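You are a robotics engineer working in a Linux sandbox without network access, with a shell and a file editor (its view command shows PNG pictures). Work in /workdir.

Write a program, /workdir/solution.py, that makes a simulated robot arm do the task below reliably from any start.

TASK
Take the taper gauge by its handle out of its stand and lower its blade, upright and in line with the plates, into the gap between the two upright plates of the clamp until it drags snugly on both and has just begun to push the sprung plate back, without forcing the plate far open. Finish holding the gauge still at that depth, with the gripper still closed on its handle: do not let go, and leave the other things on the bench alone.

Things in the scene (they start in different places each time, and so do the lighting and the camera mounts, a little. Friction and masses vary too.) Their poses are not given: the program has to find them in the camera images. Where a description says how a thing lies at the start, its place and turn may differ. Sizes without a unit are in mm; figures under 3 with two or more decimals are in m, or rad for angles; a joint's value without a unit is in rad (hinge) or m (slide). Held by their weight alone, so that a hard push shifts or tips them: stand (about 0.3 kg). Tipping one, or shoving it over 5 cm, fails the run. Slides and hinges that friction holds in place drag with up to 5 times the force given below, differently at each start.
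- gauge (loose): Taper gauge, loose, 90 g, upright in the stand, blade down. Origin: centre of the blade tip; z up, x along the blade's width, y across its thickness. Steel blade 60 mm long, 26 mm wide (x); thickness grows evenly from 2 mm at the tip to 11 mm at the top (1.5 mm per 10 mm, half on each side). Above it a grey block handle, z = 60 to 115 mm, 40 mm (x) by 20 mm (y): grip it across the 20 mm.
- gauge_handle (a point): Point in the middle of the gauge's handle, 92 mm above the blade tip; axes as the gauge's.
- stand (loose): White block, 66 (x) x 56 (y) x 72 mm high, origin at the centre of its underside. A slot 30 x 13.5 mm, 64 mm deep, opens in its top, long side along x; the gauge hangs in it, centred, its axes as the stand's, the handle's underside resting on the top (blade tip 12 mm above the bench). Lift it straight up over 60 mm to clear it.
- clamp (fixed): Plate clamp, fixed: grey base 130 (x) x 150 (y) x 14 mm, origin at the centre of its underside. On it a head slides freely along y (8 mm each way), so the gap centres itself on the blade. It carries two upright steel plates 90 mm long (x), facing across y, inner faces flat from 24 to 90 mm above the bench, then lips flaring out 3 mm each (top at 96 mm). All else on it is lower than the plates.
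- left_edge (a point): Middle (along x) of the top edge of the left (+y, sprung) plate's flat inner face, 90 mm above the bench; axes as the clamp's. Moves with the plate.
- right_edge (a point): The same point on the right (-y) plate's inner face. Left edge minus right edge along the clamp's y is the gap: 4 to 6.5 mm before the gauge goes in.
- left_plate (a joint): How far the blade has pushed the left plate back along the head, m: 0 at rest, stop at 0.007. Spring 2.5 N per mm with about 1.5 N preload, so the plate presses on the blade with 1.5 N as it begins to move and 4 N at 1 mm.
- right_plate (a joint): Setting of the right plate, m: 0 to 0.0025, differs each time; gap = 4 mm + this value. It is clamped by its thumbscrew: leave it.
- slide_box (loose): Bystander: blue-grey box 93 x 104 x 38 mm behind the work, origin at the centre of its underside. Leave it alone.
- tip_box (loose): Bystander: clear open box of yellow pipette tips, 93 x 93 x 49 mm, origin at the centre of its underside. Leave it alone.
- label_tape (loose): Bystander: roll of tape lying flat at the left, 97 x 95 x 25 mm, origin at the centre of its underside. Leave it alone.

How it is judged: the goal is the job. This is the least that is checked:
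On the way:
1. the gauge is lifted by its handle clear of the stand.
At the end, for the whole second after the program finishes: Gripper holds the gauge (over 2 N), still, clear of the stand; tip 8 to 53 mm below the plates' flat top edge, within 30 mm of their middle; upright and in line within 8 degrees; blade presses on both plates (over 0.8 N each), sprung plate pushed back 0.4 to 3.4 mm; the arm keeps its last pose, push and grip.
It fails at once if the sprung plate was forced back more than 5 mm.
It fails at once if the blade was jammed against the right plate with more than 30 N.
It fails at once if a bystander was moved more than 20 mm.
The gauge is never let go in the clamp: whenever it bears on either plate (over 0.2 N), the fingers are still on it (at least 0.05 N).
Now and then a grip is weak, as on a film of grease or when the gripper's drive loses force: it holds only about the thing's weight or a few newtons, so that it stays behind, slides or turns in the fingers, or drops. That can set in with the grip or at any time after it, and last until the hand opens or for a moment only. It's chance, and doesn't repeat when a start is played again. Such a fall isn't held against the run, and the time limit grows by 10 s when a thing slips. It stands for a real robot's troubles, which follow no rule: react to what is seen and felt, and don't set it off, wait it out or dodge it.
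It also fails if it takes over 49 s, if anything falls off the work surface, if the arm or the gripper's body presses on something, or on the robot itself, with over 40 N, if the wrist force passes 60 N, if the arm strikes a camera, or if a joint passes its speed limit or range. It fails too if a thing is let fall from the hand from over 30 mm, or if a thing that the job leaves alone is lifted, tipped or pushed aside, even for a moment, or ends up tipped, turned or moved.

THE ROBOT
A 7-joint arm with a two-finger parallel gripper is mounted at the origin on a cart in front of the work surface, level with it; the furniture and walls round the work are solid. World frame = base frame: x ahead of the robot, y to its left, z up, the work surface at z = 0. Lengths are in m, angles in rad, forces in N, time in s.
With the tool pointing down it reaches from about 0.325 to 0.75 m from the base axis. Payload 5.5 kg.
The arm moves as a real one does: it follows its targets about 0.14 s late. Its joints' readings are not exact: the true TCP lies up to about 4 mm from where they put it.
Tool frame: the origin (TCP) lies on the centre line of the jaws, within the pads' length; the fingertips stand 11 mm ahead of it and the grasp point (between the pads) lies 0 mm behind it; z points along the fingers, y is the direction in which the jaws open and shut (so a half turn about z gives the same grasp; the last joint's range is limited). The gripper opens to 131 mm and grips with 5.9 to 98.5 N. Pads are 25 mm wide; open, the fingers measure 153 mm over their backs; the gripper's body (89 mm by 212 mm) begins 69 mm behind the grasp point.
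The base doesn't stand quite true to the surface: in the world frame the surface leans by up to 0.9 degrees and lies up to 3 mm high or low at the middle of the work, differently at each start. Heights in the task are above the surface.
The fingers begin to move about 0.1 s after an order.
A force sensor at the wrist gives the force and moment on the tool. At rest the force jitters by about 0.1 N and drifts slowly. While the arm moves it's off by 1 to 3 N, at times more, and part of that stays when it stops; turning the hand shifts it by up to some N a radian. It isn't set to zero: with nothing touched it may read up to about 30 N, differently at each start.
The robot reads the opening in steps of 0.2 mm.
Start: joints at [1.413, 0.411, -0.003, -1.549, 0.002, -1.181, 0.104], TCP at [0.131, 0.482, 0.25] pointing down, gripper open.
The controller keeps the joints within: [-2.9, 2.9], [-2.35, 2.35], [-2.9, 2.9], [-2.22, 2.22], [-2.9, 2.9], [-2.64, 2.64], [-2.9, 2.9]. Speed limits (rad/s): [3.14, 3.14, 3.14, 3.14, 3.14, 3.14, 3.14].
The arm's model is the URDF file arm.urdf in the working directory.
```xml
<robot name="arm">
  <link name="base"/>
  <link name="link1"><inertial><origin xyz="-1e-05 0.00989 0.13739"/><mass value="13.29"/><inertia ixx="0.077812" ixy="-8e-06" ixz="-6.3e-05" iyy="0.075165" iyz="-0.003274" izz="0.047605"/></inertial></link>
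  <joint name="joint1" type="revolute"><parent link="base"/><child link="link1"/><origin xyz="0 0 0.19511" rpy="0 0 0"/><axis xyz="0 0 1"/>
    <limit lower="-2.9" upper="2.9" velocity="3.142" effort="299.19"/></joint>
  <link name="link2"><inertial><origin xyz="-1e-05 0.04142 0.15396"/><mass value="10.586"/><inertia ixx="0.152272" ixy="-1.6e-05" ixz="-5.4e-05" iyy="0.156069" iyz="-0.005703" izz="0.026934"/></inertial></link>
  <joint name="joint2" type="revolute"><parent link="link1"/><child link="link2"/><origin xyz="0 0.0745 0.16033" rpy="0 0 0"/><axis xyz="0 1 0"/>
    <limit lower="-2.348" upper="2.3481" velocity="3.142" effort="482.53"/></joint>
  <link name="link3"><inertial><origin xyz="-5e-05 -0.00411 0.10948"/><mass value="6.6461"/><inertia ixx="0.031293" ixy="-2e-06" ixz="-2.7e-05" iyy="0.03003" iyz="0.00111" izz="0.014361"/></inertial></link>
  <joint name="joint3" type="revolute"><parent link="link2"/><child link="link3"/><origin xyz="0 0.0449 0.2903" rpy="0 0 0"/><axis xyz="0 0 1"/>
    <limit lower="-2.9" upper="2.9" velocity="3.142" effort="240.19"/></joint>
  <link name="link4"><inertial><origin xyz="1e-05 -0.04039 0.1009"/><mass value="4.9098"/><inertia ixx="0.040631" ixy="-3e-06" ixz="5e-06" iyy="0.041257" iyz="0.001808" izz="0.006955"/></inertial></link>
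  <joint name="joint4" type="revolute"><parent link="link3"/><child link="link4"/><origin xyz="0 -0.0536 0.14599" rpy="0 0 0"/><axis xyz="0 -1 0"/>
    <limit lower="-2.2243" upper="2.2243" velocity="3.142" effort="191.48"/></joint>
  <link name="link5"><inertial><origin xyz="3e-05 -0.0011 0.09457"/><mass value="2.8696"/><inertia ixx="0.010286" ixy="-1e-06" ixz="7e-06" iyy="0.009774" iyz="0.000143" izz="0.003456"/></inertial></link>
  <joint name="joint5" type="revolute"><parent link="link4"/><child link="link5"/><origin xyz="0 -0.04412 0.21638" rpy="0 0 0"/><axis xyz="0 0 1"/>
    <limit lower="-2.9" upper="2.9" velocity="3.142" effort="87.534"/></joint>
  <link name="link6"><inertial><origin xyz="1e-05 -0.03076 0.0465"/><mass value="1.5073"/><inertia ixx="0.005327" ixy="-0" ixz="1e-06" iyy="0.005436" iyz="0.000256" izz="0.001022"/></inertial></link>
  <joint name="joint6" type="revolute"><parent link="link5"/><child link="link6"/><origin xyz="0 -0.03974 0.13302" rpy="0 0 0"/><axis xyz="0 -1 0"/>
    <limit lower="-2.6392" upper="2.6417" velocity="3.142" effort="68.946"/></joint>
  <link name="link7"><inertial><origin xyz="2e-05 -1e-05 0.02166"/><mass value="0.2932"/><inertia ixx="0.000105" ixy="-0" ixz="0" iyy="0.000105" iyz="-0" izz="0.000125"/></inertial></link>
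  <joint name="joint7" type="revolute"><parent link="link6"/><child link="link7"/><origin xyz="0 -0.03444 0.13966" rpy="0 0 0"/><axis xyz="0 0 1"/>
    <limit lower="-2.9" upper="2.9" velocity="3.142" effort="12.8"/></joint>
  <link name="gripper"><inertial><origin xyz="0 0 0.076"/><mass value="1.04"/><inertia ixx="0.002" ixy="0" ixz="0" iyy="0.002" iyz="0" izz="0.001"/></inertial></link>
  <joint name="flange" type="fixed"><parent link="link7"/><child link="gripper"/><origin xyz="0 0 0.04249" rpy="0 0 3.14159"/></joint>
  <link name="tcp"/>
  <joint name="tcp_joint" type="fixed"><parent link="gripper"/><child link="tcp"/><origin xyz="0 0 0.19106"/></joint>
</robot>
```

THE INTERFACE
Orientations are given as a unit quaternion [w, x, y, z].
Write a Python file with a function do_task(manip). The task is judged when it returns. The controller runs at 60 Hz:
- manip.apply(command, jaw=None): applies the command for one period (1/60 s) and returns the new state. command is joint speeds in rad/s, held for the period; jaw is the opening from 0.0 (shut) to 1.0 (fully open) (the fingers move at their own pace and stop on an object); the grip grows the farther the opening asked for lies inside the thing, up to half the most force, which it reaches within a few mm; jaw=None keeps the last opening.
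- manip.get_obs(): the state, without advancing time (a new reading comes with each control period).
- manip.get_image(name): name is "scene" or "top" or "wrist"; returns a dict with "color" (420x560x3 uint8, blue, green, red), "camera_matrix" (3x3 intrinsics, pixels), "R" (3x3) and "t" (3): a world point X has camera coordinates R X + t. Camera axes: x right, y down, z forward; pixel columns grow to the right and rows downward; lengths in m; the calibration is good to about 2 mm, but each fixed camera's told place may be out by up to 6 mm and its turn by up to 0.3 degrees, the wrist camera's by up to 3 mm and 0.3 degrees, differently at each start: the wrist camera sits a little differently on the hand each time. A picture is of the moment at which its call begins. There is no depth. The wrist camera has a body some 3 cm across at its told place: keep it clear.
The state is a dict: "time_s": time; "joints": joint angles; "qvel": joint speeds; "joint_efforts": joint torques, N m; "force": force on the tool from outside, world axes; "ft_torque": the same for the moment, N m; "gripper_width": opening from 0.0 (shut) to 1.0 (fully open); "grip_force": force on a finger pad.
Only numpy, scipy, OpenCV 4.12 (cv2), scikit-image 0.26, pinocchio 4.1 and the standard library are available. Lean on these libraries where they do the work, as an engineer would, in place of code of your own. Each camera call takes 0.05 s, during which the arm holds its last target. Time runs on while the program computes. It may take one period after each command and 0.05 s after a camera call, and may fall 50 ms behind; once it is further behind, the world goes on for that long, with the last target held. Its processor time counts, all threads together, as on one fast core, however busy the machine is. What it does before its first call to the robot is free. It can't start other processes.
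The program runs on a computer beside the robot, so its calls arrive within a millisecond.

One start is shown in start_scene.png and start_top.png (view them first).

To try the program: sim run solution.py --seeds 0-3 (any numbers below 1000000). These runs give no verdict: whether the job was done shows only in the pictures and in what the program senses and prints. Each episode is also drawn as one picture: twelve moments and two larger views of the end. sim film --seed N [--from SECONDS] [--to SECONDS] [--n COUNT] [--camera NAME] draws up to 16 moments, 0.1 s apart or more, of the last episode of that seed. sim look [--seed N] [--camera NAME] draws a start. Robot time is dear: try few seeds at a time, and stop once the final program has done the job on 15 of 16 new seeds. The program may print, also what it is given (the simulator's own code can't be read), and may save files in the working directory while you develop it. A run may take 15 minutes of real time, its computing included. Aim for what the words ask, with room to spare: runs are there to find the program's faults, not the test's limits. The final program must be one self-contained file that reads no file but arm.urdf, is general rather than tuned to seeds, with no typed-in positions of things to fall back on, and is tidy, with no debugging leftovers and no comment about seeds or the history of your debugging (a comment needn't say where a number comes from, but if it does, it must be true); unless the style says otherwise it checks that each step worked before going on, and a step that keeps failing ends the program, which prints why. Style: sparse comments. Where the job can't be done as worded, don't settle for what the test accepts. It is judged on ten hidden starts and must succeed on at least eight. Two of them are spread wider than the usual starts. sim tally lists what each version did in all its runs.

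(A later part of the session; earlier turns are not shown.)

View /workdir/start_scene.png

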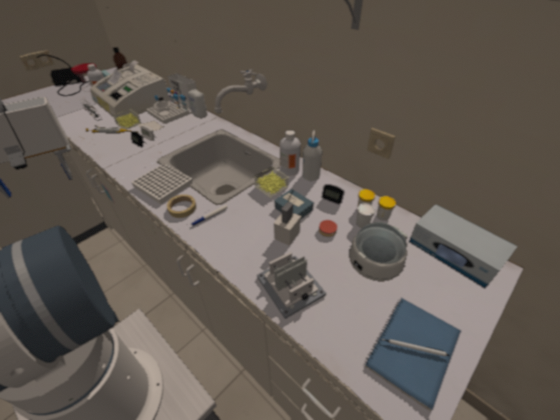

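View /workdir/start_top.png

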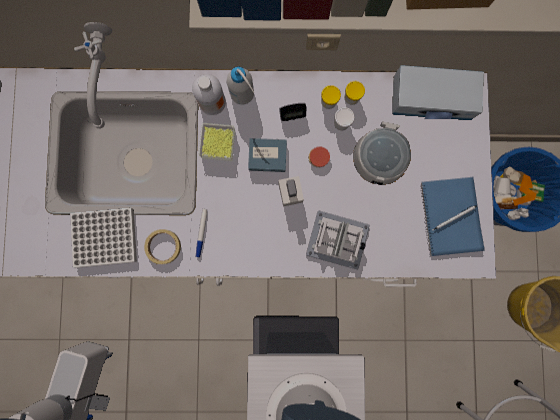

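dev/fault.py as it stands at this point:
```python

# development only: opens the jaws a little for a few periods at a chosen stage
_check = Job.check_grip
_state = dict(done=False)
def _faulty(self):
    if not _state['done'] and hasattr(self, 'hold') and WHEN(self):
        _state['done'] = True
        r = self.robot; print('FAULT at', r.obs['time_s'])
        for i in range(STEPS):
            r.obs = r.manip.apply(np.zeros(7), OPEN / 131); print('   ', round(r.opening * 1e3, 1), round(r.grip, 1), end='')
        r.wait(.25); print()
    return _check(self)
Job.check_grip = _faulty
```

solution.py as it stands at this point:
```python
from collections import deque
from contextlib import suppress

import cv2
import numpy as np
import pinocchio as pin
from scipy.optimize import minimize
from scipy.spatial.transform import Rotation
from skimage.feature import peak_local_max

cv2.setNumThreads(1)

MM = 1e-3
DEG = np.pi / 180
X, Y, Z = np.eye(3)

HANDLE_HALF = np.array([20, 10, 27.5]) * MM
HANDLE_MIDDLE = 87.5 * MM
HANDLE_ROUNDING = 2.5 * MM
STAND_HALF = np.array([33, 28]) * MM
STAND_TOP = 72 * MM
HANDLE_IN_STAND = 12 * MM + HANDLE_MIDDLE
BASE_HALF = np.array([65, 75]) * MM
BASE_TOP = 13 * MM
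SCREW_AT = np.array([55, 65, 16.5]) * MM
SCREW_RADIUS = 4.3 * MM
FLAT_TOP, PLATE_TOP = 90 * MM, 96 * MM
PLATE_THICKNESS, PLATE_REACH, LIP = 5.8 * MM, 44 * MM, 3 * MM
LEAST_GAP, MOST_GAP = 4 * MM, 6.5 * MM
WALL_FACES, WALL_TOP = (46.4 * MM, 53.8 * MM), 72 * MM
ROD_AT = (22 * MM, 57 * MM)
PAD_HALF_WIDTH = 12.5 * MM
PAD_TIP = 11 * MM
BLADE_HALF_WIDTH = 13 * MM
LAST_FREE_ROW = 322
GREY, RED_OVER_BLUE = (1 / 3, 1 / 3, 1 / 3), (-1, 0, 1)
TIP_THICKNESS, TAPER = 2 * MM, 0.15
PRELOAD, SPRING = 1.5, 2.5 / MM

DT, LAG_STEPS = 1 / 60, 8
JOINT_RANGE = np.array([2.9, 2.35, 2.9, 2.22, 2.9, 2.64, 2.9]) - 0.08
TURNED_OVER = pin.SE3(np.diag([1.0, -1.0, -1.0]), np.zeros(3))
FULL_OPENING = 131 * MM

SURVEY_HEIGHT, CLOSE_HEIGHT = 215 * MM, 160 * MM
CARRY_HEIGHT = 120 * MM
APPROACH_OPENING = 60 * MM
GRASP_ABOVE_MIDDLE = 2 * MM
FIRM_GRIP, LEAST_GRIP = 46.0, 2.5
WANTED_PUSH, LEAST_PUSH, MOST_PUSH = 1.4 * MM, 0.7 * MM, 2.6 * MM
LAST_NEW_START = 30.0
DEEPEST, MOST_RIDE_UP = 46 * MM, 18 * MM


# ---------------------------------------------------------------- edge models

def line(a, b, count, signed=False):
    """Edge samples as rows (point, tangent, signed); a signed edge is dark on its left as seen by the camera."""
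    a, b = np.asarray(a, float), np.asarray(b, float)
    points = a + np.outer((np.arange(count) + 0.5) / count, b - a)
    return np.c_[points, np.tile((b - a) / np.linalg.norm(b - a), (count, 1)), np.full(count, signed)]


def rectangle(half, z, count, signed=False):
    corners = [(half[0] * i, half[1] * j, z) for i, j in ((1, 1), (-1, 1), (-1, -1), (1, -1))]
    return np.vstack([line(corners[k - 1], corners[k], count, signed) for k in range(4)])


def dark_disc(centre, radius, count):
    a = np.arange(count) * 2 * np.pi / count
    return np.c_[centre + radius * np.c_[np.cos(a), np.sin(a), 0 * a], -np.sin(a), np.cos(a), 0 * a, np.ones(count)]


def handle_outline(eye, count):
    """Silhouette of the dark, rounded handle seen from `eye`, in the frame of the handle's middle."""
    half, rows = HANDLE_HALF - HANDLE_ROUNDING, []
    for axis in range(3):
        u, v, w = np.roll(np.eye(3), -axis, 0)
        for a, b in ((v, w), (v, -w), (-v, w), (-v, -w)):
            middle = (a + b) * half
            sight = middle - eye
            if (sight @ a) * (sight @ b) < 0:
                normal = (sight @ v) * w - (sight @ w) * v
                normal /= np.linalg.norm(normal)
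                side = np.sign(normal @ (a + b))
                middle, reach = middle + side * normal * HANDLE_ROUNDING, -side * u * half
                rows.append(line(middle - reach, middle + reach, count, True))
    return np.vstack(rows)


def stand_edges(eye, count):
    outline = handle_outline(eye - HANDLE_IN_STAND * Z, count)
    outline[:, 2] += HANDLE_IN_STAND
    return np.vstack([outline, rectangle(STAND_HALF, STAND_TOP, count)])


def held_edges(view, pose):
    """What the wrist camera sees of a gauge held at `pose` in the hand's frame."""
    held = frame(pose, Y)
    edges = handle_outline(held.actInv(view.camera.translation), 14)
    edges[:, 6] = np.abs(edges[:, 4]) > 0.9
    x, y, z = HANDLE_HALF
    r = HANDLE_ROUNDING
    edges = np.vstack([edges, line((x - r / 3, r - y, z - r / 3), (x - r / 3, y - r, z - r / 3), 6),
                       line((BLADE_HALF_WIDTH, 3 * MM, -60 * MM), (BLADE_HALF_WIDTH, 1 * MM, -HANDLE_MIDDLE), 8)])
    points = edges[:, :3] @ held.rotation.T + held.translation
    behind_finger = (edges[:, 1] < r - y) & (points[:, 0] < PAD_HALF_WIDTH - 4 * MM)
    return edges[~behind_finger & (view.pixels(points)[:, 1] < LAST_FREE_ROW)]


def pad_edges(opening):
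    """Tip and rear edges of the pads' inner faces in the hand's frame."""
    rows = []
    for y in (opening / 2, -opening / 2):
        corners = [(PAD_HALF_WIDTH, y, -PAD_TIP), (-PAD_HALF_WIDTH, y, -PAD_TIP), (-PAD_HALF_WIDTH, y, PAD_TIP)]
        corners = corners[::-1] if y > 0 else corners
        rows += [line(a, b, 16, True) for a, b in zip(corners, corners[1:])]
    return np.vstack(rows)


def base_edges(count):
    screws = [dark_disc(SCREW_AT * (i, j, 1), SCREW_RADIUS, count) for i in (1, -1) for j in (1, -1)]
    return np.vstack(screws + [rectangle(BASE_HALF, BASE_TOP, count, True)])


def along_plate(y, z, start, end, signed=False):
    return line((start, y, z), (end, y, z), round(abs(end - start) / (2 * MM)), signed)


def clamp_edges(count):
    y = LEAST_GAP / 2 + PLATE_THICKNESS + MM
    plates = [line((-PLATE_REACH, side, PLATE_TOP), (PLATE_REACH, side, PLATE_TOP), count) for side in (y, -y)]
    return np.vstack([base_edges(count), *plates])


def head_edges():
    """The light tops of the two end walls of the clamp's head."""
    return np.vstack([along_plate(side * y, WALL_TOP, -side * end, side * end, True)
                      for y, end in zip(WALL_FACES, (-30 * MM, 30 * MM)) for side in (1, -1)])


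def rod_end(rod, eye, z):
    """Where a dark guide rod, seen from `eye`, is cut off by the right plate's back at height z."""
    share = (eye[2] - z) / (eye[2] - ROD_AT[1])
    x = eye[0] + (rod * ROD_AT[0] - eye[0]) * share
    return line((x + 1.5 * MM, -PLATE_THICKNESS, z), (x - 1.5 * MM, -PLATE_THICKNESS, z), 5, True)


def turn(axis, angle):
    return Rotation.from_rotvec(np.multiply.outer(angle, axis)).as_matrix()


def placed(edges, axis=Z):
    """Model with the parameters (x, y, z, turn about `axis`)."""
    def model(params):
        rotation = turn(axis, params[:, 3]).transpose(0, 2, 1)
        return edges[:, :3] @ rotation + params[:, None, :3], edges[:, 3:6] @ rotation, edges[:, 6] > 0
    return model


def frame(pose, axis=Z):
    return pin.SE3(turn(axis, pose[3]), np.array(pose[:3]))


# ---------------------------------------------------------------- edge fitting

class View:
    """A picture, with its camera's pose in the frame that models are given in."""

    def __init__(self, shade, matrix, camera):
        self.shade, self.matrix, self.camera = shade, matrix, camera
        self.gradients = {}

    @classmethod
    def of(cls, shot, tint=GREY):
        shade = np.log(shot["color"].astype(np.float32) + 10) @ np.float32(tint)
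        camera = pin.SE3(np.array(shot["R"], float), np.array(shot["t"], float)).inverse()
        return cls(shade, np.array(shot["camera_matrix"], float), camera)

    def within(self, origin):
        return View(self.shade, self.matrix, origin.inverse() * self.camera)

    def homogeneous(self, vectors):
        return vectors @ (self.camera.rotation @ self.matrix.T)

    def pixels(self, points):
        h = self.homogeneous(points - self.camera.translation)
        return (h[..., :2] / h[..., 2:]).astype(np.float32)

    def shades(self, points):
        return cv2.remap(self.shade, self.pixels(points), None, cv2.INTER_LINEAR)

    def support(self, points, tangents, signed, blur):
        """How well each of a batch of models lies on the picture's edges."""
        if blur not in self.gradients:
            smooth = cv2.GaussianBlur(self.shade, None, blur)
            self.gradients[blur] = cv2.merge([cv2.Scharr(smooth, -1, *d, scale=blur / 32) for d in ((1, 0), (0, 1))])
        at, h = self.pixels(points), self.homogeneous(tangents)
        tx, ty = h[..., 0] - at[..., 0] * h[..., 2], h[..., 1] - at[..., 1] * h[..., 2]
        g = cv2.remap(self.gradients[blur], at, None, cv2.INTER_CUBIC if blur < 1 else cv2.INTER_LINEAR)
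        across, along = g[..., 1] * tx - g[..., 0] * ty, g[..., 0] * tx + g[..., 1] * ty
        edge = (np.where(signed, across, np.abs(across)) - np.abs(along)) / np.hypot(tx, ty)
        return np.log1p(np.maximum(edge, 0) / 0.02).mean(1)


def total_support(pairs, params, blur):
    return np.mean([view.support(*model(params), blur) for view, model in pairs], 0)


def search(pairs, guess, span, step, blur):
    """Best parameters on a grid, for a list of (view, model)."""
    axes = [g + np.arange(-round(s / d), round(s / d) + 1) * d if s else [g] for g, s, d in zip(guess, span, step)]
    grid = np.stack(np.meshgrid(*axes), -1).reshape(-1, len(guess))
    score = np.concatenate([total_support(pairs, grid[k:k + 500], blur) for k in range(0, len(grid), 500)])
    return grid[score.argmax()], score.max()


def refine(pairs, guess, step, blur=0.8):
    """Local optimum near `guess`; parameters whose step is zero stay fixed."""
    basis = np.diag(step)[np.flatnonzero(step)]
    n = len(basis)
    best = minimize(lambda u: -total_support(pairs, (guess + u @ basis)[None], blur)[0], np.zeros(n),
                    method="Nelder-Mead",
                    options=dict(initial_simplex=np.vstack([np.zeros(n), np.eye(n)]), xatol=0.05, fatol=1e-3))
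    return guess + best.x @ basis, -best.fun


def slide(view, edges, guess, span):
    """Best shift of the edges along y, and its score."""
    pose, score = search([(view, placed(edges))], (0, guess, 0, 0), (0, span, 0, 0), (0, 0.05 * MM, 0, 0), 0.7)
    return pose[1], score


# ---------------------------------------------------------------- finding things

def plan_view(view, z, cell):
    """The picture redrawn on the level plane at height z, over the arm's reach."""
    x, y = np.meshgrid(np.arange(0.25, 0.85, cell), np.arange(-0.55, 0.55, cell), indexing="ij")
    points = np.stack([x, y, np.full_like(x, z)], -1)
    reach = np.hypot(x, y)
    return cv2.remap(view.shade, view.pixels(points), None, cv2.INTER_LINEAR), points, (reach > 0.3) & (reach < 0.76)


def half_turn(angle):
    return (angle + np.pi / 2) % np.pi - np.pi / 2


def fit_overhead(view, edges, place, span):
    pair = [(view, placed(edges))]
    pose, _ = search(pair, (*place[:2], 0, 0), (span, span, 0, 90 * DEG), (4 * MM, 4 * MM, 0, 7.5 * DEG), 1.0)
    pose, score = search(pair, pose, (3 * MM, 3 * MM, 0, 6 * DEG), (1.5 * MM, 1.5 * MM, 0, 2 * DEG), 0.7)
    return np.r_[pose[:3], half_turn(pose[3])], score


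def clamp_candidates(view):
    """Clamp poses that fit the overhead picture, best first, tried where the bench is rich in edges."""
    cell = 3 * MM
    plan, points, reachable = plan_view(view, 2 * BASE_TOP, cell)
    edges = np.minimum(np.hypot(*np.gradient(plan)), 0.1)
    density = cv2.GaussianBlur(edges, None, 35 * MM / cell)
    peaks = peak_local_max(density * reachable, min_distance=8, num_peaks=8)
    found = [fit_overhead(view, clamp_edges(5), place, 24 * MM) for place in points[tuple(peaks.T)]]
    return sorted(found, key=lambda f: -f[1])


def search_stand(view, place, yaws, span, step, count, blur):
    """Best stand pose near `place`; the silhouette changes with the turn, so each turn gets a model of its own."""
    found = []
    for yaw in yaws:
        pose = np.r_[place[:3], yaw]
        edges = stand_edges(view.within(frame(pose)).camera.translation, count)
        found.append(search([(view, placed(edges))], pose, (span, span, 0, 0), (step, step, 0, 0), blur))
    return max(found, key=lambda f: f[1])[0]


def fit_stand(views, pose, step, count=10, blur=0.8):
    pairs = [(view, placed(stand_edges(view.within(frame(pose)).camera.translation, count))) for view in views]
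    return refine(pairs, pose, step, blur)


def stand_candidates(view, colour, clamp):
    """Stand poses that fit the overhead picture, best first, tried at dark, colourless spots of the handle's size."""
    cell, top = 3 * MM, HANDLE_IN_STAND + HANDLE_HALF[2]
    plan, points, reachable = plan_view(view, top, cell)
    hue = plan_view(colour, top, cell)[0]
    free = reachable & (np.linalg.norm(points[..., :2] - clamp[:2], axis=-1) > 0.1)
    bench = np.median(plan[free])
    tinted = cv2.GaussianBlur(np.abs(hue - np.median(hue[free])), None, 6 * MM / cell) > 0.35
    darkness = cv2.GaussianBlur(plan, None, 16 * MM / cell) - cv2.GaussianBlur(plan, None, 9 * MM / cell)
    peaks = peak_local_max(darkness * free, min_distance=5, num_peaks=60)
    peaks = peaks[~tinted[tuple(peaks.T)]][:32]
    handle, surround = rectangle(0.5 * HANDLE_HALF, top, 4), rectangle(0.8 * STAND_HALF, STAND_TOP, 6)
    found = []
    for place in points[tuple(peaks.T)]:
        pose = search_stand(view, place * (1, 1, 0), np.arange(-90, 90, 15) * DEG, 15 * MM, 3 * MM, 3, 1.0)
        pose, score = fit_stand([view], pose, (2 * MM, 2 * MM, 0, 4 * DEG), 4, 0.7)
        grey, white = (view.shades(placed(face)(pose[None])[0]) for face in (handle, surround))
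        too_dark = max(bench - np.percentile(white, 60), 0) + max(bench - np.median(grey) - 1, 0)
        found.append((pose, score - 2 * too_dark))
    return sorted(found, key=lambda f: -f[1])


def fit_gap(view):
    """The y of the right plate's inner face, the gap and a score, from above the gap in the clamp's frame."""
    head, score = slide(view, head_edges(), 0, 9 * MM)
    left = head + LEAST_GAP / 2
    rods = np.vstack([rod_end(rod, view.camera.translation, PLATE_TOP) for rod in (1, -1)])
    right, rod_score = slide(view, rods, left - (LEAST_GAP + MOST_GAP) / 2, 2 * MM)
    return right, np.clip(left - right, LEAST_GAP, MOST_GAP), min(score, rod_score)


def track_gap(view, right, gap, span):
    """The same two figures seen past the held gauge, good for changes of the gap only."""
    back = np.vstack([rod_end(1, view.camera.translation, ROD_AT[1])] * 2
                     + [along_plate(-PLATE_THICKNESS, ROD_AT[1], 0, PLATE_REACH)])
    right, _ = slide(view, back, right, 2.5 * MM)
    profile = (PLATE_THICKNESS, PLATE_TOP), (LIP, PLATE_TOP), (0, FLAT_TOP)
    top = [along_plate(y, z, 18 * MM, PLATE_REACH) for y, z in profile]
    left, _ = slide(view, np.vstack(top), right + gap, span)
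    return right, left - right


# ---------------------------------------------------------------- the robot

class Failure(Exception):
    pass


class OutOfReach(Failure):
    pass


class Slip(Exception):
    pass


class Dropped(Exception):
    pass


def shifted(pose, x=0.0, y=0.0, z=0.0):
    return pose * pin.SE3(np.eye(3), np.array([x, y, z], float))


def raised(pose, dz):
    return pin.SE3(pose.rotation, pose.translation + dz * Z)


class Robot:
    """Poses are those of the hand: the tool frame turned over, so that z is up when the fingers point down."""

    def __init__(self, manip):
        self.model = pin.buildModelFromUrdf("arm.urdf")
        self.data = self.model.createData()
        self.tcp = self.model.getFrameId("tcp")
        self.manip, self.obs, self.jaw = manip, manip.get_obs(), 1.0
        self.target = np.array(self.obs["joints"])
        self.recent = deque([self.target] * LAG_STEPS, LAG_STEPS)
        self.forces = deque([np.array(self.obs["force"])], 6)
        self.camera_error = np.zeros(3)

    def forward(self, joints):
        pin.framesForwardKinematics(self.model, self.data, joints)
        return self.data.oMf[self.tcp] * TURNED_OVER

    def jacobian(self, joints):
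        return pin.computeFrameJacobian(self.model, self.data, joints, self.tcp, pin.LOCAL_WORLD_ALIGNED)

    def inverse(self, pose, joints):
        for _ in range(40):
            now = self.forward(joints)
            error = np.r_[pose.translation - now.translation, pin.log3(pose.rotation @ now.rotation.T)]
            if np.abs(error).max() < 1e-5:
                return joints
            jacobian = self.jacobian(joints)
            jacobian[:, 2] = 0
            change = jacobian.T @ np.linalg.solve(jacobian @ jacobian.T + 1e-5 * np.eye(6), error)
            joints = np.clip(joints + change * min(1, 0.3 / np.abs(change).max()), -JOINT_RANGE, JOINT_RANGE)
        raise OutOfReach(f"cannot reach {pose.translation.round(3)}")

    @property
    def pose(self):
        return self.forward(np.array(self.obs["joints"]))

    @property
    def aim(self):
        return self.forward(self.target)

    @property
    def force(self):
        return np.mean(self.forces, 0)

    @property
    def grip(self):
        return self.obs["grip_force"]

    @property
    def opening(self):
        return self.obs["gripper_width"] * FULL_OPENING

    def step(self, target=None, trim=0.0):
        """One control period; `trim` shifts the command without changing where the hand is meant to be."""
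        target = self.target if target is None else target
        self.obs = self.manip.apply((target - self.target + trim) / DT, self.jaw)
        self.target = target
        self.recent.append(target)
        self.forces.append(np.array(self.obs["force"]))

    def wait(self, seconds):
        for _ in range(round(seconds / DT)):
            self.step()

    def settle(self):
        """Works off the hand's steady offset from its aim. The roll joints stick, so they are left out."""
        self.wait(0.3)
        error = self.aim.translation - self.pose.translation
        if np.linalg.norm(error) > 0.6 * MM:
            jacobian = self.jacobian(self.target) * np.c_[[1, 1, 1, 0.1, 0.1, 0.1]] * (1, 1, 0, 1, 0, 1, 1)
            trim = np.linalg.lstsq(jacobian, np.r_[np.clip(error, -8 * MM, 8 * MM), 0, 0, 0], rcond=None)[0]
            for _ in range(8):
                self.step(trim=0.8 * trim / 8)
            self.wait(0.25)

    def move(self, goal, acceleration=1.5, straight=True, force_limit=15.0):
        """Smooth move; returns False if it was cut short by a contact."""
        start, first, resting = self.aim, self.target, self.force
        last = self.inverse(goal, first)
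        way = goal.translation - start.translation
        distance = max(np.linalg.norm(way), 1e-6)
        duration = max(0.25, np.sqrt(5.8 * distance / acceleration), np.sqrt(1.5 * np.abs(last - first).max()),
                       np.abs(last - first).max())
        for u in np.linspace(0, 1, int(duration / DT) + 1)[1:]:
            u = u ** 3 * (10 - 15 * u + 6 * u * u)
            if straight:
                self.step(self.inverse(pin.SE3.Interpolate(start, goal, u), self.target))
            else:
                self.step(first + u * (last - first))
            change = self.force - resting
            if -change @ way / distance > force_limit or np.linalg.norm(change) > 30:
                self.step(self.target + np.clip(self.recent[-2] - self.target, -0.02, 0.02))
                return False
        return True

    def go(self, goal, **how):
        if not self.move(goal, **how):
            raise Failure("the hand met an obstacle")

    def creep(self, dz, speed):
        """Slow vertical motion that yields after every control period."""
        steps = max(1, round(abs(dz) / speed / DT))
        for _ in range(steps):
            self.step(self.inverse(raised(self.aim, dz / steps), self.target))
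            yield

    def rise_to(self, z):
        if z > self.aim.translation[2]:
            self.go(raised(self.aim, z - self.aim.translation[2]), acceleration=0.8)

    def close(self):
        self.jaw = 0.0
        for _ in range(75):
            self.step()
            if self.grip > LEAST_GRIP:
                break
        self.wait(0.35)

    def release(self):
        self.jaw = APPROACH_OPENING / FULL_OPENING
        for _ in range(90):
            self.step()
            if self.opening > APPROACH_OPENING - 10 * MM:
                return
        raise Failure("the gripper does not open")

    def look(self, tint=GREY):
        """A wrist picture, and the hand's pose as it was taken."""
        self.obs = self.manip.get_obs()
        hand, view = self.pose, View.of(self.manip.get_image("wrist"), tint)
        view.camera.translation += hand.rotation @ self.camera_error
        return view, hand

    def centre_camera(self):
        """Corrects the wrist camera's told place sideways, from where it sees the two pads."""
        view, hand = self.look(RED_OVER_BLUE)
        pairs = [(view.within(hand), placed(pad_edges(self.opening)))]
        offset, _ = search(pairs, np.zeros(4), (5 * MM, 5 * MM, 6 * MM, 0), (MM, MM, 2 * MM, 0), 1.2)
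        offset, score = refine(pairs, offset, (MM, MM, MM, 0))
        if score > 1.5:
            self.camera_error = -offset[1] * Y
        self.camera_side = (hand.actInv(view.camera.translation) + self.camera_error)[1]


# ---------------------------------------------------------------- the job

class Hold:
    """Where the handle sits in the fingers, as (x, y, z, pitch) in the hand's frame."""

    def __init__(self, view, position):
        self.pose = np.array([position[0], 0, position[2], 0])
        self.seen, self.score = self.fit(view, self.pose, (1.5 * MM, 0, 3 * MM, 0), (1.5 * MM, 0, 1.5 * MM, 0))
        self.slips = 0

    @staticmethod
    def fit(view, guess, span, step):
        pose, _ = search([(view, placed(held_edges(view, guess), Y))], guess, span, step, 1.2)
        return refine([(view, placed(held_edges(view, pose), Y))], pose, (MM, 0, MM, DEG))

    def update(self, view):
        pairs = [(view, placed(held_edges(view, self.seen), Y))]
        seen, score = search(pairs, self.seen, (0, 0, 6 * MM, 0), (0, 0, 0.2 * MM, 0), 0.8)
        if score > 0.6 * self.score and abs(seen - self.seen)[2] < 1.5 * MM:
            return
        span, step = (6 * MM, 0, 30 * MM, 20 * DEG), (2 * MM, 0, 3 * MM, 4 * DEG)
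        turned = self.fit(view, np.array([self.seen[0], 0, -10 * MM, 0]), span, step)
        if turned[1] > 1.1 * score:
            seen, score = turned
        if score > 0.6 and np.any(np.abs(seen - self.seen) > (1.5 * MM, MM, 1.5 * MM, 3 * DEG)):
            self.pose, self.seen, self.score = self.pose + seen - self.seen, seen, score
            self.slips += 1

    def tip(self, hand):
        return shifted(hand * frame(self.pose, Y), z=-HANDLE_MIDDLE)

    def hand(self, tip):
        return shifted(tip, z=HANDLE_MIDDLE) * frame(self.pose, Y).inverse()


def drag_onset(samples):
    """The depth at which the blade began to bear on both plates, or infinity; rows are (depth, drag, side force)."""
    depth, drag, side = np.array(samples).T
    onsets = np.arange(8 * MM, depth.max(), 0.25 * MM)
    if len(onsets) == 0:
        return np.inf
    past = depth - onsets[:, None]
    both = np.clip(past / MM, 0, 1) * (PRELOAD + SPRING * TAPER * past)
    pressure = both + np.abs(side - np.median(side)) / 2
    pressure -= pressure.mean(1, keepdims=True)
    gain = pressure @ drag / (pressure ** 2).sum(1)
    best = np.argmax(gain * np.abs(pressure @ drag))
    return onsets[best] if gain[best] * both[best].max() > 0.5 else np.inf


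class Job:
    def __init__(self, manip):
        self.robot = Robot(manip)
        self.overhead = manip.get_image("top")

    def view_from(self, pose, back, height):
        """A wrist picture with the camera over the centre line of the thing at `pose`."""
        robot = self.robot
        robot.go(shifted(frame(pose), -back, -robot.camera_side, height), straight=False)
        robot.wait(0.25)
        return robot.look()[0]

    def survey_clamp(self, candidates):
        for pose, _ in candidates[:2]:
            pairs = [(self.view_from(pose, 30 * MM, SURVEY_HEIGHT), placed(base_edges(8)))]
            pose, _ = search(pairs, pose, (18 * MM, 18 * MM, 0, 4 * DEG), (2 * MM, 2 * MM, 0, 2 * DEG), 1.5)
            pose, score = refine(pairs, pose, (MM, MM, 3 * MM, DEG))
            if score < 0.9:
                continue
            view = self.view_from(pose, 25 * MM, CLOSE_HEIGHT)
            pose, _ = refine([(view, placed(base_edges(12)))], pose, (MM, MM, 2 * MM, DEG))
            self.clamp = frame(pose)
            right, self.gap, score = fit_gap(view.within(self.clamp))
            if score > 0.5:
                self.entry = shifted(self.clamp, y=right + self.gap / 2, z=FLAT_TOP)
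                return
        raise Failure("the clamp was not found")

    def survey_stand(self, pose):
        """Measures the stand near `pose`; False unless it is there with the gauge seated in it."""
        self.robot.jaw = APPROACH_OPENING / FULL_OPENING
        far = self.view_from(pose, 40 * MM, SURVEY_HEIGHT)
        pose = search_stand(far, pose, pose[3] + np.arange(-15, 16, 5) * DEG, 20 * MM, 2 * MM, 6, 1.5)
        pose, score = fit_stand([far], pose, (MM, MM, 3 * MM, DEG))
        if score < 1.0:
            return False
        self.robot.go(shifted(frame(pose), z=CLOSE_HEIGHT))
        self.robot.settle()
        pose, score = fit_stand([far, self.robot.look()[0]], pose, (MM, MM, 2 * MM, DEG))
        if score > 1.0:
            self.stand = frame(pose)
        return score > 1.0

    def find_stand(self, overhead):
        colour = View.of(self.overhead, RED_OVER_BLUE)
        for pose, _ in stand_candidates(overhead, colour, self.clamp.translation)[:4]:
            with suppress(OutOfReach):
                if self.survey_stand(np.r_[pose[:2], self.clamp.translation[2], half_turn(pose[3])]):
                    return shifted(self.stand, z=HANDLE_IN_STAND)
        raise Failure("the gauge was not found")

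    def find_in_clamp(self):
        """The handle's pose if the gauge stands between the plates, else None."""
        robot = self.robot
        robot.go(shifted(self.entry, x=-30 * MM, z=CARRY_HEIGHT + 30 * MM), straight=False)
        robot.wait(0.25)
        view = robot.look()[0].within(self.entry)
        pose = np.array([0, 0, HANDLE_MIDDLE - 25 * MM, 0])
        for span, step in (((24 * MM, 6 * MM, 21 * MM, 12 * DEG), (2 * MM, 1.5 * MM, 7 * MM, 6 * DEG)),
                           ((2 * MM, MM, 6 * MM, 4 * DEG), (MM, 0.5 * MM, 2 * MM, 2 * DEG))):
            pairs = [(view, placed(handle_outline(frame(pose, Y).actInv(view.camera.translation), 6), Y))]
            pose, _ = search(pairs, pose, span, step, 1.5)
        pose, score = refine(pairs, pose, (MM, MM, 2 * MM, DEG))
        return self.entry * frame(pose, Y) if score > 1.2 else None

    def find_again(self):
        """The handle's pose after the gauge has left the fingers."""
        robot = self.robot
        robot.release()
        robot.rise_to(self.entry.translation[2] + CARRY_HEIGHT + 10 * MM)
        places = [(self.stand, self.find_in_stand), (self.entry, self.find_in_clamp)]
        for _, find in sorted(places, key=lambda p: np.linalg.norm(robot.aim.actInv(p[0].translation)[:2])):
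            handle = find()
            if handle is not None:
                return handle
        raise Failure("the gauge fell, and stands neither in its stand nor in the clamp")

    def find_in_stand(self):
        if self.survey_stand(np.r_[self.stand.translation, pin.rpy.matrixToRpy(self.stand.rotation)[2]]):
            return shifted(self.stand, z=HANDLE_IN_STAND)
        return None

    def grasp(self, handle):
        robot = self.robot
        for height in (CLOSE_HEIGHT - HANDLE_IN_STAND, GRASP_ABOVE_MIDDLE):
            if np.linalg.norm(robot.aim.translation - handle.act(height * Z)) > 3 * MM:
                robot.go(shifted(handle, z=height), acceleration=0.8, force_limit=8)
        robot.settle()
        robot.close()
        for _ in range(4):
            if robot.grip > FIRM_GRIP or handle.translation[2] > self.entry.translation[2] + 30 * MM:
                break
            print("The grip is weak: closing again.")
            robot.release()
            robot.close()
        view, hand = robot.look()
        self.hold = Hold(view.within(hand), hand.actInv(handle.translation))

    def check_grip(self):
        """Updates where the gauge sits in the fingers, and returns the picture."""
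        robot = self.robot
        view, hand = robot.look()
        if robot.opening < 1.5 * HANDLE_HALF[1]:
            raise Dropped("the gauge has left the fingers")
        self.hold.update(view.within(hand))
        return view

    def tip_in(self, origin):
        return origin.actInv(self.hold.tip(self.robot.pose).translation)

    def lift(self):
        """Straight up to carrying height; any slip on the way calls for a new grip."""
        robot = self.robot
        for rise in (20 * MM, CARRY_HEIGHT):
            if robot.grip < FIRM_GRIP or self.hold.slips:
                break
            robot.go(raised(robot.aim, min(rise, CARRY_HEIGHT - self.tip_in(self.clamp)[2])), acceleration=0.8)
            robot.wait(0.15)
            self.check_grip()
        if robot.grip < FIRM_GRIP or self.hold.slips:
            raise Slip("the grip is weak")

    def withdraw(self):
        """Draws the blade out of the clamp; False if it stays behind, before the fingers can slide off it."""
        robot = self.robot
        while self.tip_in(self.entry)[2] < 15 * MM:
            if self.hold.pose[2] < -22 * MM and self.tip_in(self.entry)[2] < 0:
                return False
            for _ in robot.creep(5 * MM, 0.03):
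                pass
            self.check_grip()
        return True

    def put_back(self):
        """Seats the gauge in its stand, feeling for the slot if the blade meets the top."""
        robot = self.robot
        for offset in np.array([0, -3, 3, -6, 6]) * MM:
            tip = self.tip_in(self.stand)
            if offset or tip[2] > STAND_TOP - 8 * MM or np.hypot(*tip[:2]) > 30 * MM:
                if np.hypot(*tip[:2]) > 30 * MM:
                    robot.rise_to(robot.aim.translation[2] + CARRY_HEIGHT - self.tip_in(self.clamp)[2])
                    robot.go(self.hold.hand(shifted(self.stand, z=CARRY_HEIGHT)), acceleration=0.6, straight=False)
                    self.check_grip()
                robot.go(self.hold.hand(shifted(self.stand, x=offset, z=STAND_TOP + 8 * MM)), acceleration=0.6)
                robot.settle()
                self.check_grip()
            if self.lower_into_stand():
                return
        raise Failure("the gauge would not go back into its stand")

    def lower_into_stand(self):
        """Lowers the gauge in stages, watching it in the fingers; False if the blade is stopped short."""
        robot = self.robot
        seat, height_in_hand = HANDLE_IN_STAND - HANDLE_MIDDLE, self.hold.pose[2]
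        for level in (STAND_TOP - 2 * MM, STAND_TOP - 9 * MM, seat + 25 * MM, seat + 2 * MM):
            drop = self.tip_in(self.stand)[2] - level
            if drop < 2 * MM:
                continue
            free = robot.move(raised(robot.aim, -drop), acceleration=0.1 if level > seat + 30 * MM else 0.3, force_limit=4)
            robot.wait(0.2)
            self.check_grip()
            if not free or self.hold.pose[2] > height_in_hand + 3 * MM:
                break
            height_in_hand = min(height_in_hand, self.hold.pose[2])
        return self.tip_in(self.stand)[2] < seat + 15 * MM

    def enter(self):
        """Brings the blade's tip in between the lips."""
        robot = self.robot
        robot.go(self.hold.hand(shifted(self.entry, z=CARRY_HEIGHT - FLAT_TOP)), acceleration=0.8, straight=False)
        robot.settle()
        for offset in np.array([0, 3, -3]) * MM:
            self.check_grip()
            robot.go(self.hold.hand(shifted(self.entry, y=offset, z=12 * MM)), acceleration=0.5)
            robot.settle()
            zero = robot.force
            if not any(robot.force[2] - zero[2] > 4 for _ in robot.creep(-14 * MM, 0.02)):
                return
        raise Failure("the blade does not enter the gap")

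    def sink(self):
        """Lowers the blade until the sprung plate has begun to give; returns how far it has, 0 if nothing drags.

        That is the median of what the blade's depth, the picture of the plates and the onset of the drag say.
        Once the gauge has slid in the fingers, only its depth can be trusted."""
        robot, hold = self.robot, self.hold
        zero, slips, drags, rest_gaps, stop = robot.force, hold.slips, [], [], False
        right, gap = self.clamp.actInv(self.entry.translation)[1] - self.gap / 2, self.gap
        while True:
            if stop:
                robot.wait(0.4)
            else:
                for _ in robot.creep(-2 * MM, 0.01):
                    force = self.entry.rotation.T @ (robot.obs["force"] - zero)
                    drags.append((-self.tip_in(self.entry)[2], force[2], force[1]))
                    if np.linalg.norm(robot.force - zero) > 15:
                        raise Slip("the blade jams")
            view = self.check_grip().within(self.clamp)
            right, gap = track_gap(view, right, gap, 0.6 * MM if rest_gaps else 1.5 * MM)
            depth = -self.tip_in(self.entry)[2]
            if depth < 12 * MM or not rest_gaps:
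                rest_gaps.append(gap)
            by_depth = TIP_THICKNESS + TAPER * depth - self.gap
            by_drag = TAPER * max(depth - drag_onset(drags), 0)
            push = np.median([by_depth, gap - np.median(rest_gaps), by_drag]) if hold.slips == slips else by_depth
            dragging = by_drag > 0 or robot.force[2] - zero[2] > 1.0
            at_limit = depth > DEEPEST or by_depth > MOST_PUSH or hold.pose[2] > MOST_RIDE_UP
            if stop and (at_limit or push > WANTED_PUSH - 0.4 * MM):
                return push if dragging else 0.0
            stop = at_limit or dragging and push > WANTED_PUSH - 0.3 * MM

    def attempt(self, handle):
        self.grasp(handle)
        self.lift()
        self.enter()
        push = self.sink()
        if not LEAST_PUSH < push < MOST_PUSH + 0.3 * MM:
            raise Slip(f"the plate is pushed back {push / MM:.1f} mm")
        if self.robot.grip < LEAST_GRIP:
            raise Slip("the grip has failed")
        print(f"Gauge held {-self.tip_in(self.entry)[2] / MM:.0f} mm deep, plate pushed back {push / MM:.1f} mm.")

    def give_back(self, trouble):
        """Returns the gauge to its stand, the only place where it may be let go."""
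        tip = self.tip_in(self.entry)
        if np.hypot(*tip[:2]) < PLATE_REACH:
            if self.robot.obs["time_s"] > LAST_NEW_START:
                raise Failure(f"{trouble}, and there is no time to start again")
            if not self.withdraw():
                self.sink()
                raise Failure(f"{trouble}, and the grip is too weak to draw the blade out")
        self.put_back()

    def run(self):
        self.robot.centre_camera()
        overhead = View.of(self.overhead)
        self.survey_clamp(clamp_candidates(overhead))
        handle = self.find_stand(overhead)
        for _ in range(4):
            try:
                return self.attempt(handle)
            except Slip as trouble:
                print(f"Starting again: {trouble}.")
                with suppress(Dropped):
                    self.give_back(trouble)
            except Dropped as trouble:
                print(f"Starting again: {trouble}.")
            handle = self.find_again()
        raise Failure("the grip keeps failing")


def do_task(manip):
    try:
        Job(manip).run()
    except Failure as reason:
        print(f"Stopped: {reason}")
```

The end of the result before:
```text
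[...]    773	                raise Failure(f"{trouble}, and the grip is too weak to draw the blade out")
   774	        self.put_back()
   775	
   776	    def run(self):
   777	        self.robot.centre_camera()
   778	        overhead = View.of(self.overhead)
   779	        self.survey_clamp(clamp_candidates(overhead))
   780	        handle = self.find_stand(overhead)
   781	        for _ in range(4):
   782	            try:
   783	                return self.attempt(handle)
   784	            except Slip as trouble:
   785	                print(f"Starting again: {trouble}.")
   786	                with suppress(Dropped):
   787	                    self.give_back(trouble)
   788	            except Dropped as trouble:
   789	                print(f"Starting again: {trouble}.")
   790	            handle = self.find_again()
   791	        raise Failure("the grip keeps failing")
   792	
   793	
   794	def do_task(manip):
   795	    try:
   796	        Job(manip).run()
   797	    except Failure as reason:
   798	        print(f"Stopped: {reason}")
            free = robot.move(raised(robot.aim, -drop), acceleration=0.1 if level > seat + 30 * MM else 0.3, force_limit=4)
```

```bash
cd /workdir; python3 - <<'E'
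s=open('solution.py').read()
def rep(a,b):
    global s
    assert a in s,a
    s=s.replace(a,b)
rep("handle.translation[2] > self.entry.translation[2] + 30 * MM:","self.over_clamp():")
rep('''        tip = self.tip_in(self.entry)
        if np.hypot(*tip[:2]) < PLATE_REACH:
''','''        if self.over_clamp():
''')
rep('''    def lift(self):''','''    def over_clamp(self):
        return np.hypot(*self.entry.actInv(self.robot.pose.translation)[:2]) < BASE_HALF[0]

    def lift(self):''')
rep('''            free = robot.move(raised(robot.aim, -drop), acceleration=0.1 if level > seat + 30 * MM else 0.3, force_limit=4)
''','''            acceleration = 0.1 if level > seat + 30 * MM else 0.3
            free = robot.move(raised(robot.aim, -drop), acceleration, force_limit=4)
''')
i=s.index("        for offset in np.array([0, -3, 3");j=s.index("            if self.lower_into_stand()")
s=s[:i]+'''        if self.over_clamp():
            robot.rise_to(robot.aim.translation[2] + CARRY_HEIGHT - self.tip_in(self.clamp)[2])
            robot.go(self.hold.hand(shifted(self.stand, z=CARRY_HEIGHT)), acceleration=0.6, straight=False)
            self.check_grip()
        for offset in np.array([0, -3, 3, -6, 6]) * MM:
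            if offset or self.tip_in(self.stand)[2] > STAND_TOP - 8 * MM:
                robot.rise_to(robot.aim.translation[2] + STAND_TOP + 4 * MM - self.tip_in(self.stand)[2])
                robot.go(self.hold.hand(shifted(self.stand, x=offset, z=STAND_TOP + 8 * MM)), acceleration=0.6)
                robot.settle()
                self.check_grip()
'''+s[j:]
rep('''            self.camera_error = -offset[1] * Y
''','''            self.camera_error = -offset[1] * Y
        else:
            print("The pads were not seen clearly: using the wrist camera's told place.")
''')
rep('''        self.camera_error = np.zeros(3)
''','''        self.camera_error, self.camera_side = np.zeros(3), 0.0
''')
rep('''        self.overhead = manip.get_image("top")
''','''        self.overhead = manip.get_image("top")
        self.clamp = self.entry = self.gap = self.stand = self.hold = None
''')
rep("HANDLE_HALF = np.array","# Shapes of the gauge, stand, clamp and pads\nHANDLE_HALF = np.array")
rep("from collections import deque\n",'"""Takes the taper gauge from its stand and sinks it between the clamp\'s plates until the sprung one gives."""\nfrom collections import deque\n')
rep('''LAST_FREE_ROW = 322
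GREY, RED_OVER_BLUE = (1 / 3, 1 / 3, 1 / 3), (-1, 0, 1)
''','')
rep("DT, LAG_STEPS","GREY, RED_OVER_BLUE = (1 / 3, 1 / 3, 1 / 3), (-1, 0, 1)\nLAST_FREE_ROW = 322  # below it the gripper fills the wrist picture\n\nDT, LAG_STEPS")
rep("FIRM_GRIP, LEAST_GRIP = 46.0, 2.5","FIRM_GRIP, LEAST_GRIP = 46.0, 2.5  # N; a sound grip reads 49")
rep("LAST_NEW_START = 30.0","LAST_NEW_START = 30.0  # s")
open('solution.py','w').write(s)
E
sed -n 300,535p solution.py
cat > dev/fault.py <<'E'

_check = Job.check_grip
_state = dict(done=False)
def _faulty(self):
    r = self.robot
    if not _state['done'] and WHEN(self):
        _state['done'] = True; print('FAULT at', r.obs['time_s'])
        if OPEN is None: raise Slip('injected')
        for i in range(STEPS): r.obs = r.manip.apply(np.zeros(7), OPEN / 131)
        r.wait(.3)
    v = _check(self)
    if _state['done'] and _state.get('last') != (k := (self.hold.slips, round(r.obs['time_s']))):
        _state['last'] = k
        print('  %.1f' % r.obs['time_s'], self.hold.pose * 1e3, round(r.grip), self.tip_in(self.entry if self.over_clamp() else self.stand) * 1e3)
    return v
Job.check_grip = _faulty
E
mk(){ cat solution.py dev/fault.py dev/rec.py > dev/$1.py; printf "WHEN=lambda s: $2\nSTEPS=$3\nOPEN=$4\n" >> dev/$1.py; }
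mk f1 "s.tip_in(s.stand)[2]>.1" 5 20.4
mk f2 "s.over_clamp() and s.tip_in(s.entry)[2]<.0" 25 40
mk f3 "s.over_clamp() and s.tip_in(s.entry)[2]<-.024" 25 None
mk f4 "s.over_clamp()" 4 20.4
sim run dev/f1.py --seeds 7;  sim run dev/f3.py --seeds 11; sim run dev/f4.py --seeds 12
sed -i 's/r.wait(.3)$/r.go(raised(r.aim,.015)); r.wait(.4)/' dev/f2.py; sed -i 's/        for i in range(STEPS): r.obs/        r.jaw=OPEN\/131\n&/; s/r.go(raised(r.aim,.015)); r.wait(.4)/r.go(raised(r.aim,.025)); r.close()/' dev/f2.py; sim run dev/f2.py --seeds 10
```

```text
        grey, white = (view.shades(placed(face)(pose[None])[0]) for face in (handle, surround))
        too_dark = max(bench - np.percentile(white, 60), 0) + max(bench - np.median(grey) - 1, 0)
        found.append((pose, score - 2 * too_dark))
    return sorted(found, key=lambda f: -f[1])


def fit_gap(view):
    """The y of the right plate's inner face, the gap and a score, from above the gap in the clamp's frame."""
    head, score = slide(view, head_edges(), 0, 9 * MM)
    left = head + LEAST_GAP / 2
    rods = np.vstack([rod_end(rod, view.camera.translation, PLATE_TOP) for rod in (1, -1)])
    right, rod_score = slide(view, rods, left - (LEAST_GAP + MOST_GAP) / 2, 2 * MM)
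    return right, np.clip(left - right, LEAST_GAP, MOST_GAP), min(score, rod_score)


def track_gap(view, right, gap, span):
    """The same two figures seen past the held gauge, good for changes of the gap only."""
    back = np.vstack([rod_end(1, view.camera.translation, ROD_AT[1])] * 2
                     + [along_plate(-PLATE_THICKNESS, ROD_AT[1], 0, PLATE_REACH)])
    right, _ = slide(view, back, right, 2.5 * MM)
    profile = (PLATE_THICKNESS, PLATE_TOP), (LIP, PLATE_TOP), (0, FLAT_TOP)
    top = [along_plate(y, z, 18 * MM, PLATE_REACH) for y, z in profile]
    left, _ = slide(view, np.vstack(top), right + gap, span)
    return right, left - right


# ---------------------------------------------------------------- the robot

class Failure(Exception):
    pass


class OutOfReach(Failure):
    pass


class Slip(Exception):
    pass


class Dropped(Exception):
    pass


def shifted(pose, x=0.0, y=0.0, z=0.0):
    return pose * pin.SE3(np.eye(3), np.array([x, y, z], float))


def raised(pose, dz):
    return pin.SE3(pose.rotation, pose.translation + dz * Z)


class Robot:
    """Poses are those of the hand: the tool frame turned over, so that z is up when the fingers point down."""

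    def __init__(self, manip):
        self.model = pin.buildModelFromUrdf("arm.urdf")
        self.data = self.model.createData()
        self.tcp = self.model.getFrameId("tcp")
        self.manip, self.obs, self.jaw = manip, manip.get_obs(), 1.0
        self.target = np.array(self.obs["joints"])
        self.recent = deque([self.target] * LAG_STEPS, LAG_STEPS)
        self.forces = deque([np.array(self.obs["force"])], 6)
        self.camera_error, self.camera_side = np.zeros(3), 0.0

    def forward(self, joints):
        pin.framesForwardKinematics(self.model, self.data, joints)
        return self.data.oMf[self.tcp] * TURNED_OVER

    def jacobian(self, joints):
        return pin.computeFrameJacobian(self.model, self.data, joints, self.tcp, pin.LOCAL_WORLD_ALIGNED)

    def inverse(self, pose, joints):
        for _ in range(40):
            now = self.forward(joints)
            error = np.r_[pose.translation - now.translation, pin.log3(pose.rotation @ now.rotation.T)]
            if np.abs(error).max() < 1e-5:
                return joints
            jacobian = self.jacobian(joints)
            jacobian[:, 2] = 0
            change = jacobian.T @ np.linalg.solve(jacobian @ jacobian.T + 1e-5 * np.eye(6), error)
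            joints = np.clip(joints + change * min(1, 0.3 / np.abs(change).max()), -JOINT_RANGE, JOINT_RANGE)
        raise OutOfReach(f"cannot reach {pose.translation.round(3)}")

    @property
    def pose(self):
        return self.forward(np.array(self.obs["joints"]))

    @property
    def aim(self):
        return self.forward(self.target)

    @property
    def force(self):
        return np.mean(self.forces, 0)

    @property
    def grip(self):
        return self.obs["grip_force"]

    @property
    def opening(self):
        return self.obs["gripper_width"] * FULL_OPENING

    def step(self, target=None, trim=0.0):
        """One control period; `trim` shifts the command without changing where the hand is meant to be."""
        target = self.target if target is None else target
        self.obs = self.manip.apply((target - self.target + trim) / DT, self.jaw)
        self.target = target
        self.recent.append(target)
        self.forces.append(np.array(self.obs["force"]))

    def wait(self, seconds):
        for _ in range(round(seconds / DT)):
            self.step()

    def settle(self):
        """Works off the hand's steady offset from its aim. The roll joints stick, so they are left out."""
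        self.wait(0.3)
        error = self.aim.translation - self.pose.translation
        if np.linalg.norm(error) > 0.6 * MM:
            jacobian = self.jacobian(self.target) * np.c_[[1, 1, 1, 0.1, 0.1, 0.1]] * (1, 1, 0, 1, 0, 1, 1)
            trim = np.linalg.lstsq(jacobian, np.r_[np.clip(error, -8 * MM, 8 * MM), 0, 0, 0], rcond=None)[0]
            for _ in range(8):
                self.step(trim=0.8 * trim / 8)
            self.wait(0.25)

    def move(self, goal, acceleration=1.5, straight=True, force_limit=15.0):
        """Smooth move; returns False if it was cut short by a contact."""
        start, first, resting = self.aim, self.target, self.force
        last = self.inverse(goal, first)
        way = goal.translation - start.translation
        distance = max(np.linalg.norm(way), 1e-6)
        duration = max(0.25, np.sqrt(5.8 * distance / acceleration), np.sqrt(1.5 * np.abs(last - first).max()),
                       np.abs(last - first).max())
        for u in np.linspace(0, 1, int(duration / DT) + 1)[1:]:
            u = u ** 3 * (10 - 15 * u + 6 * u * u)
            if straight:
                self.step(self.inverse(pin.SE3.Interpolate(start, goal, u), self.target))
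            else:
                self.step(first + u * (last - first))
            change = self.force - resting
            if -change @ way / distance > force_limit or np.linalg.norm(change) > 30:
                self.step(self.target + np.clip(self.recent[-2] - self.target, -0.02, 0.02))
                return False
        return True

    def go(self, goal, **how):
        if not self.move(goal, **how):
            raise Failure("the hand met an obstacle")

    def creep(self, dz, speed):
        """Slow vertical motion that yields after every control period."""
        steps = max(1, round(abs(dz) / speed / DT))
        for _ in range(steps):
            self.step(self.inverse(raised(self.aim, dz / steps), self.target))
            yield

    def rise_to(self, z):
        if z > self.aim.translation[2]:
            self.go(raised(self.aim, z - self.aim.translation[2]), acceleration=0.8)

    def close(self):
        self.jaw = 0.0
        for _ in range(75):
            self.step()
            if self.grip > LEAST_GRIP:
                break
        self.wait(0.35)

    def release(self):
        self.jaw = APPROACH_OPENING / FULL_OPENING
        for _ in range(90):
            self.step()
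            if self.opening > APPROACH_OPENING - 10 * MM:
                return
        raise Failure("the gripper does not open")

    def look(self, tint=GREY):
        """A wrist picture, and the hand's pose as it was taken."""
        self.obs = self.manip.get_obs()
        hand, view = self.pose, View.of(self.manip.get_image("wrist"), tint)
        view.camera.translation += hand.rotation @ self.camera_error
        return view, hand

    def centre_camera(self):
        """Corrects the wrist camera's told place sideways, from where it sees the two pads."""
        view, hand = self.look(RED_OVER_BLUE)
        pairs = [(view.within(hand), placed(pad_edges(self.opening)))]
        offset, _ = search(pairs, np.zeros(4), (5 * MM, 5 * MM, 6 * MM, 0), (MM, MM, 2 * MM, 0), 1.2)
        offset, score = refine(pairs, offset, (MM, MM, MM, 0))
        if score > 1.5:
            self.camera_error = -offset[1] * Y
        else:
            print("The pads were not seen clearly: using the wrist camera's told place.")
        self.camera_side = (hand.actInv(view.camera.translation) + self.camera_error)[1]


# ---------------------------------------------------------------- the job

class Hold:
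    """Where the handle sits in the fingers, as (x, y, z, pitch) in the hand's frame."""

    def __init__(self, view, position):
        self.pose = np.array([position[0], 0, position[2], 0])
        self.seen, self.score = self.fit(view, self.pose, (1.5 * MM, 0, 3 * MM, 0), (1.5 * MM, 0, 1.5 * MM, 0))
        self.slips = 0

    @staticmethod
    def fit(view, guess, span, step):
        pose, _ = search([(view, placed(held_edges(view, guess), Y))], guess, span, step, 1.2)
        return refine([(view, placed(held_edges(view, pose), Y))], pose, (MM, 0, MM, DEG))

    def update(self, view):
        pairs = [(view, placed(held_edges(view, self.seen), Y))]
        seen, score = search(pairs, self.seen, (0, 0, 6 * MM, 0), (0, 0, 0.2 * MM, 0), 0.8)
        if score > 0.6 * self.score and abs(seen - self.seen)[2] < 1.5 * MM:
            return
        span, step = (6 * MM, 0, 30 * MM, 20 * DEG), (2 * MM, 0, 3 * MM, 4 * DEG)
        turned = self.fit(view, np.array([self.seen[0], 0, -10 * MM, 0]), span, step)
        if turned[1] > 1.1 * score:
            seen, score = turned
        if score > 0.6 and np.any(np.abs(seen - self.seen) > (1.5 * MM, MM, 1.5 * MM, 3 * DEG)):
            self.pose, self.seen, self.score = self.pose + seen - self.seen, seen, score
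            self.slips += 1

    def tip(self, hand):
        return shifted(hand * frame(self.pose, Y), z=-HANDLE_MIDDLE)

    def hand(self, tip):
        return shifted(tip, z=HANDLE_MIDDLE) * frame(self.pose, Y).inverse()


def drag_onset(samples):
    """The depth at which the blade began to bear on both plates, or infinity; rows are (depth, drag, side force)."""
    depth, drag, side = np.array(samples).T
seed 7: ran (14.14 s, 0.54 s of it while the program computed)
  peaks (forces smoothed over 0.04 s; joint_speed as a share of its limit): {'wrist_N': 19.68, 'joint_speed': 0.53}
  printed:
    FAULT at 9.275
      9.7 [  0.13   0.   -28.88  20.54] 49 [-0.51  1.71 89.47]
    Starting again: the grip is weak.
      10.7 [  0.13   0.   -28.88  20.54] 49 [ 1.52  1.45 79.58]
      11.7 [  0.13   0.   -28.88  20.54] 49 [ 1.45  0.45 70.33]
    Stopped: the hand met an obstacle
    data/run_024_2948.pkl
seed 7 drawn, picture: /workdir/pics/film_30_7.png
1 run
seed 11: ran (40.05 s, 0.73 s of it while the program computed)
  peaks (forces smoothed over 0.04 s; joint_speed as a share of its limit): {'wrist_N': 2.36, 'joint_speed': 0.45}
  printed:
    FAULT at 15.4667
    Starting again: injected.
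      15.6 [ 0.34  0.   -1.06  0.  ] 49 [  0.64  -0.   -25.32]
      16.7 [ 0.34  0.   -1.06  0.  ] 49 [ 0.67 -0.52  0.22]
      19.0 [ 0.34  0.   -1.06  0.  ] 49 [  1.93   1.54 120.71]
      20.3 [ 0.34  0.   -1.06  0.  ] 49 [ 0.36 -0.23 79.65]
      21.3 [ 0.34  0.   -1.06  0.  ] 49 [ 0.37  0.42 70.14]
      22.2 [ 0.34  0.   -1.06  0.  ] 49 [ 0.22  0.6  62.99]
      23.1 [ 0.34  0.   -1.06  0.  ] 49 [ 0.31  0.62 37.28]
      24.1 [ 0.34  0.   -1.06  0.  ] 49 [ 0.3   0.61 14.12]
    The grip is weak: closing again.
      30.8 [ 0.7   0.   -1.26  0.  ] 49 [ 1.09 -0.18 32.21]
      31.8 [ 0.7   0.   -1.26  0.  ] 49 [  0.78  -0.2  118.51]
      33.5 [ 0.7   0.   -1.26  0.  ] 49 [ 0.49  0.54 29.6 ]
      35.2 [ 0.7   0.   -1.26  0.  ] 49 [ 0.51  0.35 -2.93]
      35.5 [ 0.7   0.   -1.26  0.  ] 49 [ 0.68  0.47 -4.88]
      36.8 [ 0.7   0.   -1.26  0.  ] 49 [  0.42   0.88 -14.98]
      37.5 [ 0.7   0.   -1.26  0.  ] 49 [  0.56   0.85 -20.86]
      38.7 [ 0.7   0.   -1.26  0.  ] 49 [  0.45   0.71 -28.17]
    Gauge held 28 mm deep, plate pushed back 1.4 mm.
    data/run_025_7390.pkl
seed 11 drawn, picture: /workdir/pics/film_31_11.png
1 run
seed 12: ran (18.74 s, 0.54 s of it while the program computed)
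  peaks (forces smoothed over 0.04 s; joint_speed as a share of its limit): {'wrist_N': 2.92, 'joint_speed': 0.54}
  printed:
    FAULT at 11.6917
      12.1 [ -0.02   0.   -18.35  -5.35] 49 [ 0.44 -1.14 11.73]
      13.9 [ -0.02   0.   -18.35  -5.35] 49 [ 0.64  0.57 -3.37]
      14.7 [ -0.02   0.   -18.35  -5.35] 49 [ 0.7   0.58 -9.44]
      15.7 [ -0.02   0.   -18.35  -5.35] 49 [  0.61   0.75 -17.43]
      16.7 [ -0.02   0.   -18.35  -5.35] 49 [  0.62   0.74 -25.35]
    Gauge held 29 mm deep, plate pushed back 1.5 mm.
    data/run_026_3971.pkl
seed 12 drawn, picture: /workdir/pics/film_32_12.png
1 run
seed 10: ran (24.41 s, 0.39 s of it while the program computed)
  peaks (forces smoothed over 0.04 s; joint_speed as a share of its limit): {'wrist_N': 2.9, 'joint_speed': 0.53}
  printed:
    The grip is weak: closing again.
    FAULT at 14.2583
    Starting again: the gauge has left the fingers.
    Starting again: the grip is weak.
      20.8 [ 0.48  0.   -1.49  0.  ] 6 [ -0.15   0.94 -27.37]
      21.0 [  0.75   0.    -3.16 -52.97] 6 [  1.25   1.32 -26.62]
      21.2 [ -1.2    0.   -11.77 -37.68] 6 [  0.8    1.01 -27.23]
      21.4 [ -1.2    0.   -16.57 -37.68] 6 [  1.36   0.95 -26.45]
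      21.6 [ -1.2    0.   -20.17 -37.68] 6 [  1.57   0.92 -24.9 ]
      21.9 [ -1.2    0.   -25.97 -37.68] 6 [  1.68   0.9  -25.69]
      22.1 [ -1.2    0.   -28.97 -37.68] 6 [  2.21   0.82 -25.29]
      22.6 [ -1.2    0.   -28.97 -37.68] 6 [  4.     0.42 -26.91]
      23.1 [ -1.2    0.   -25.97 -37.68] 6 [  2.01   0.6  -27.62]
    Stopped: the grip is weak, and the grip is too weak to draw the blade out
    data/run_027_3224.pkl
seed 10 drawn, picture: /workdir/pics/film_33_10.png
1 run
```

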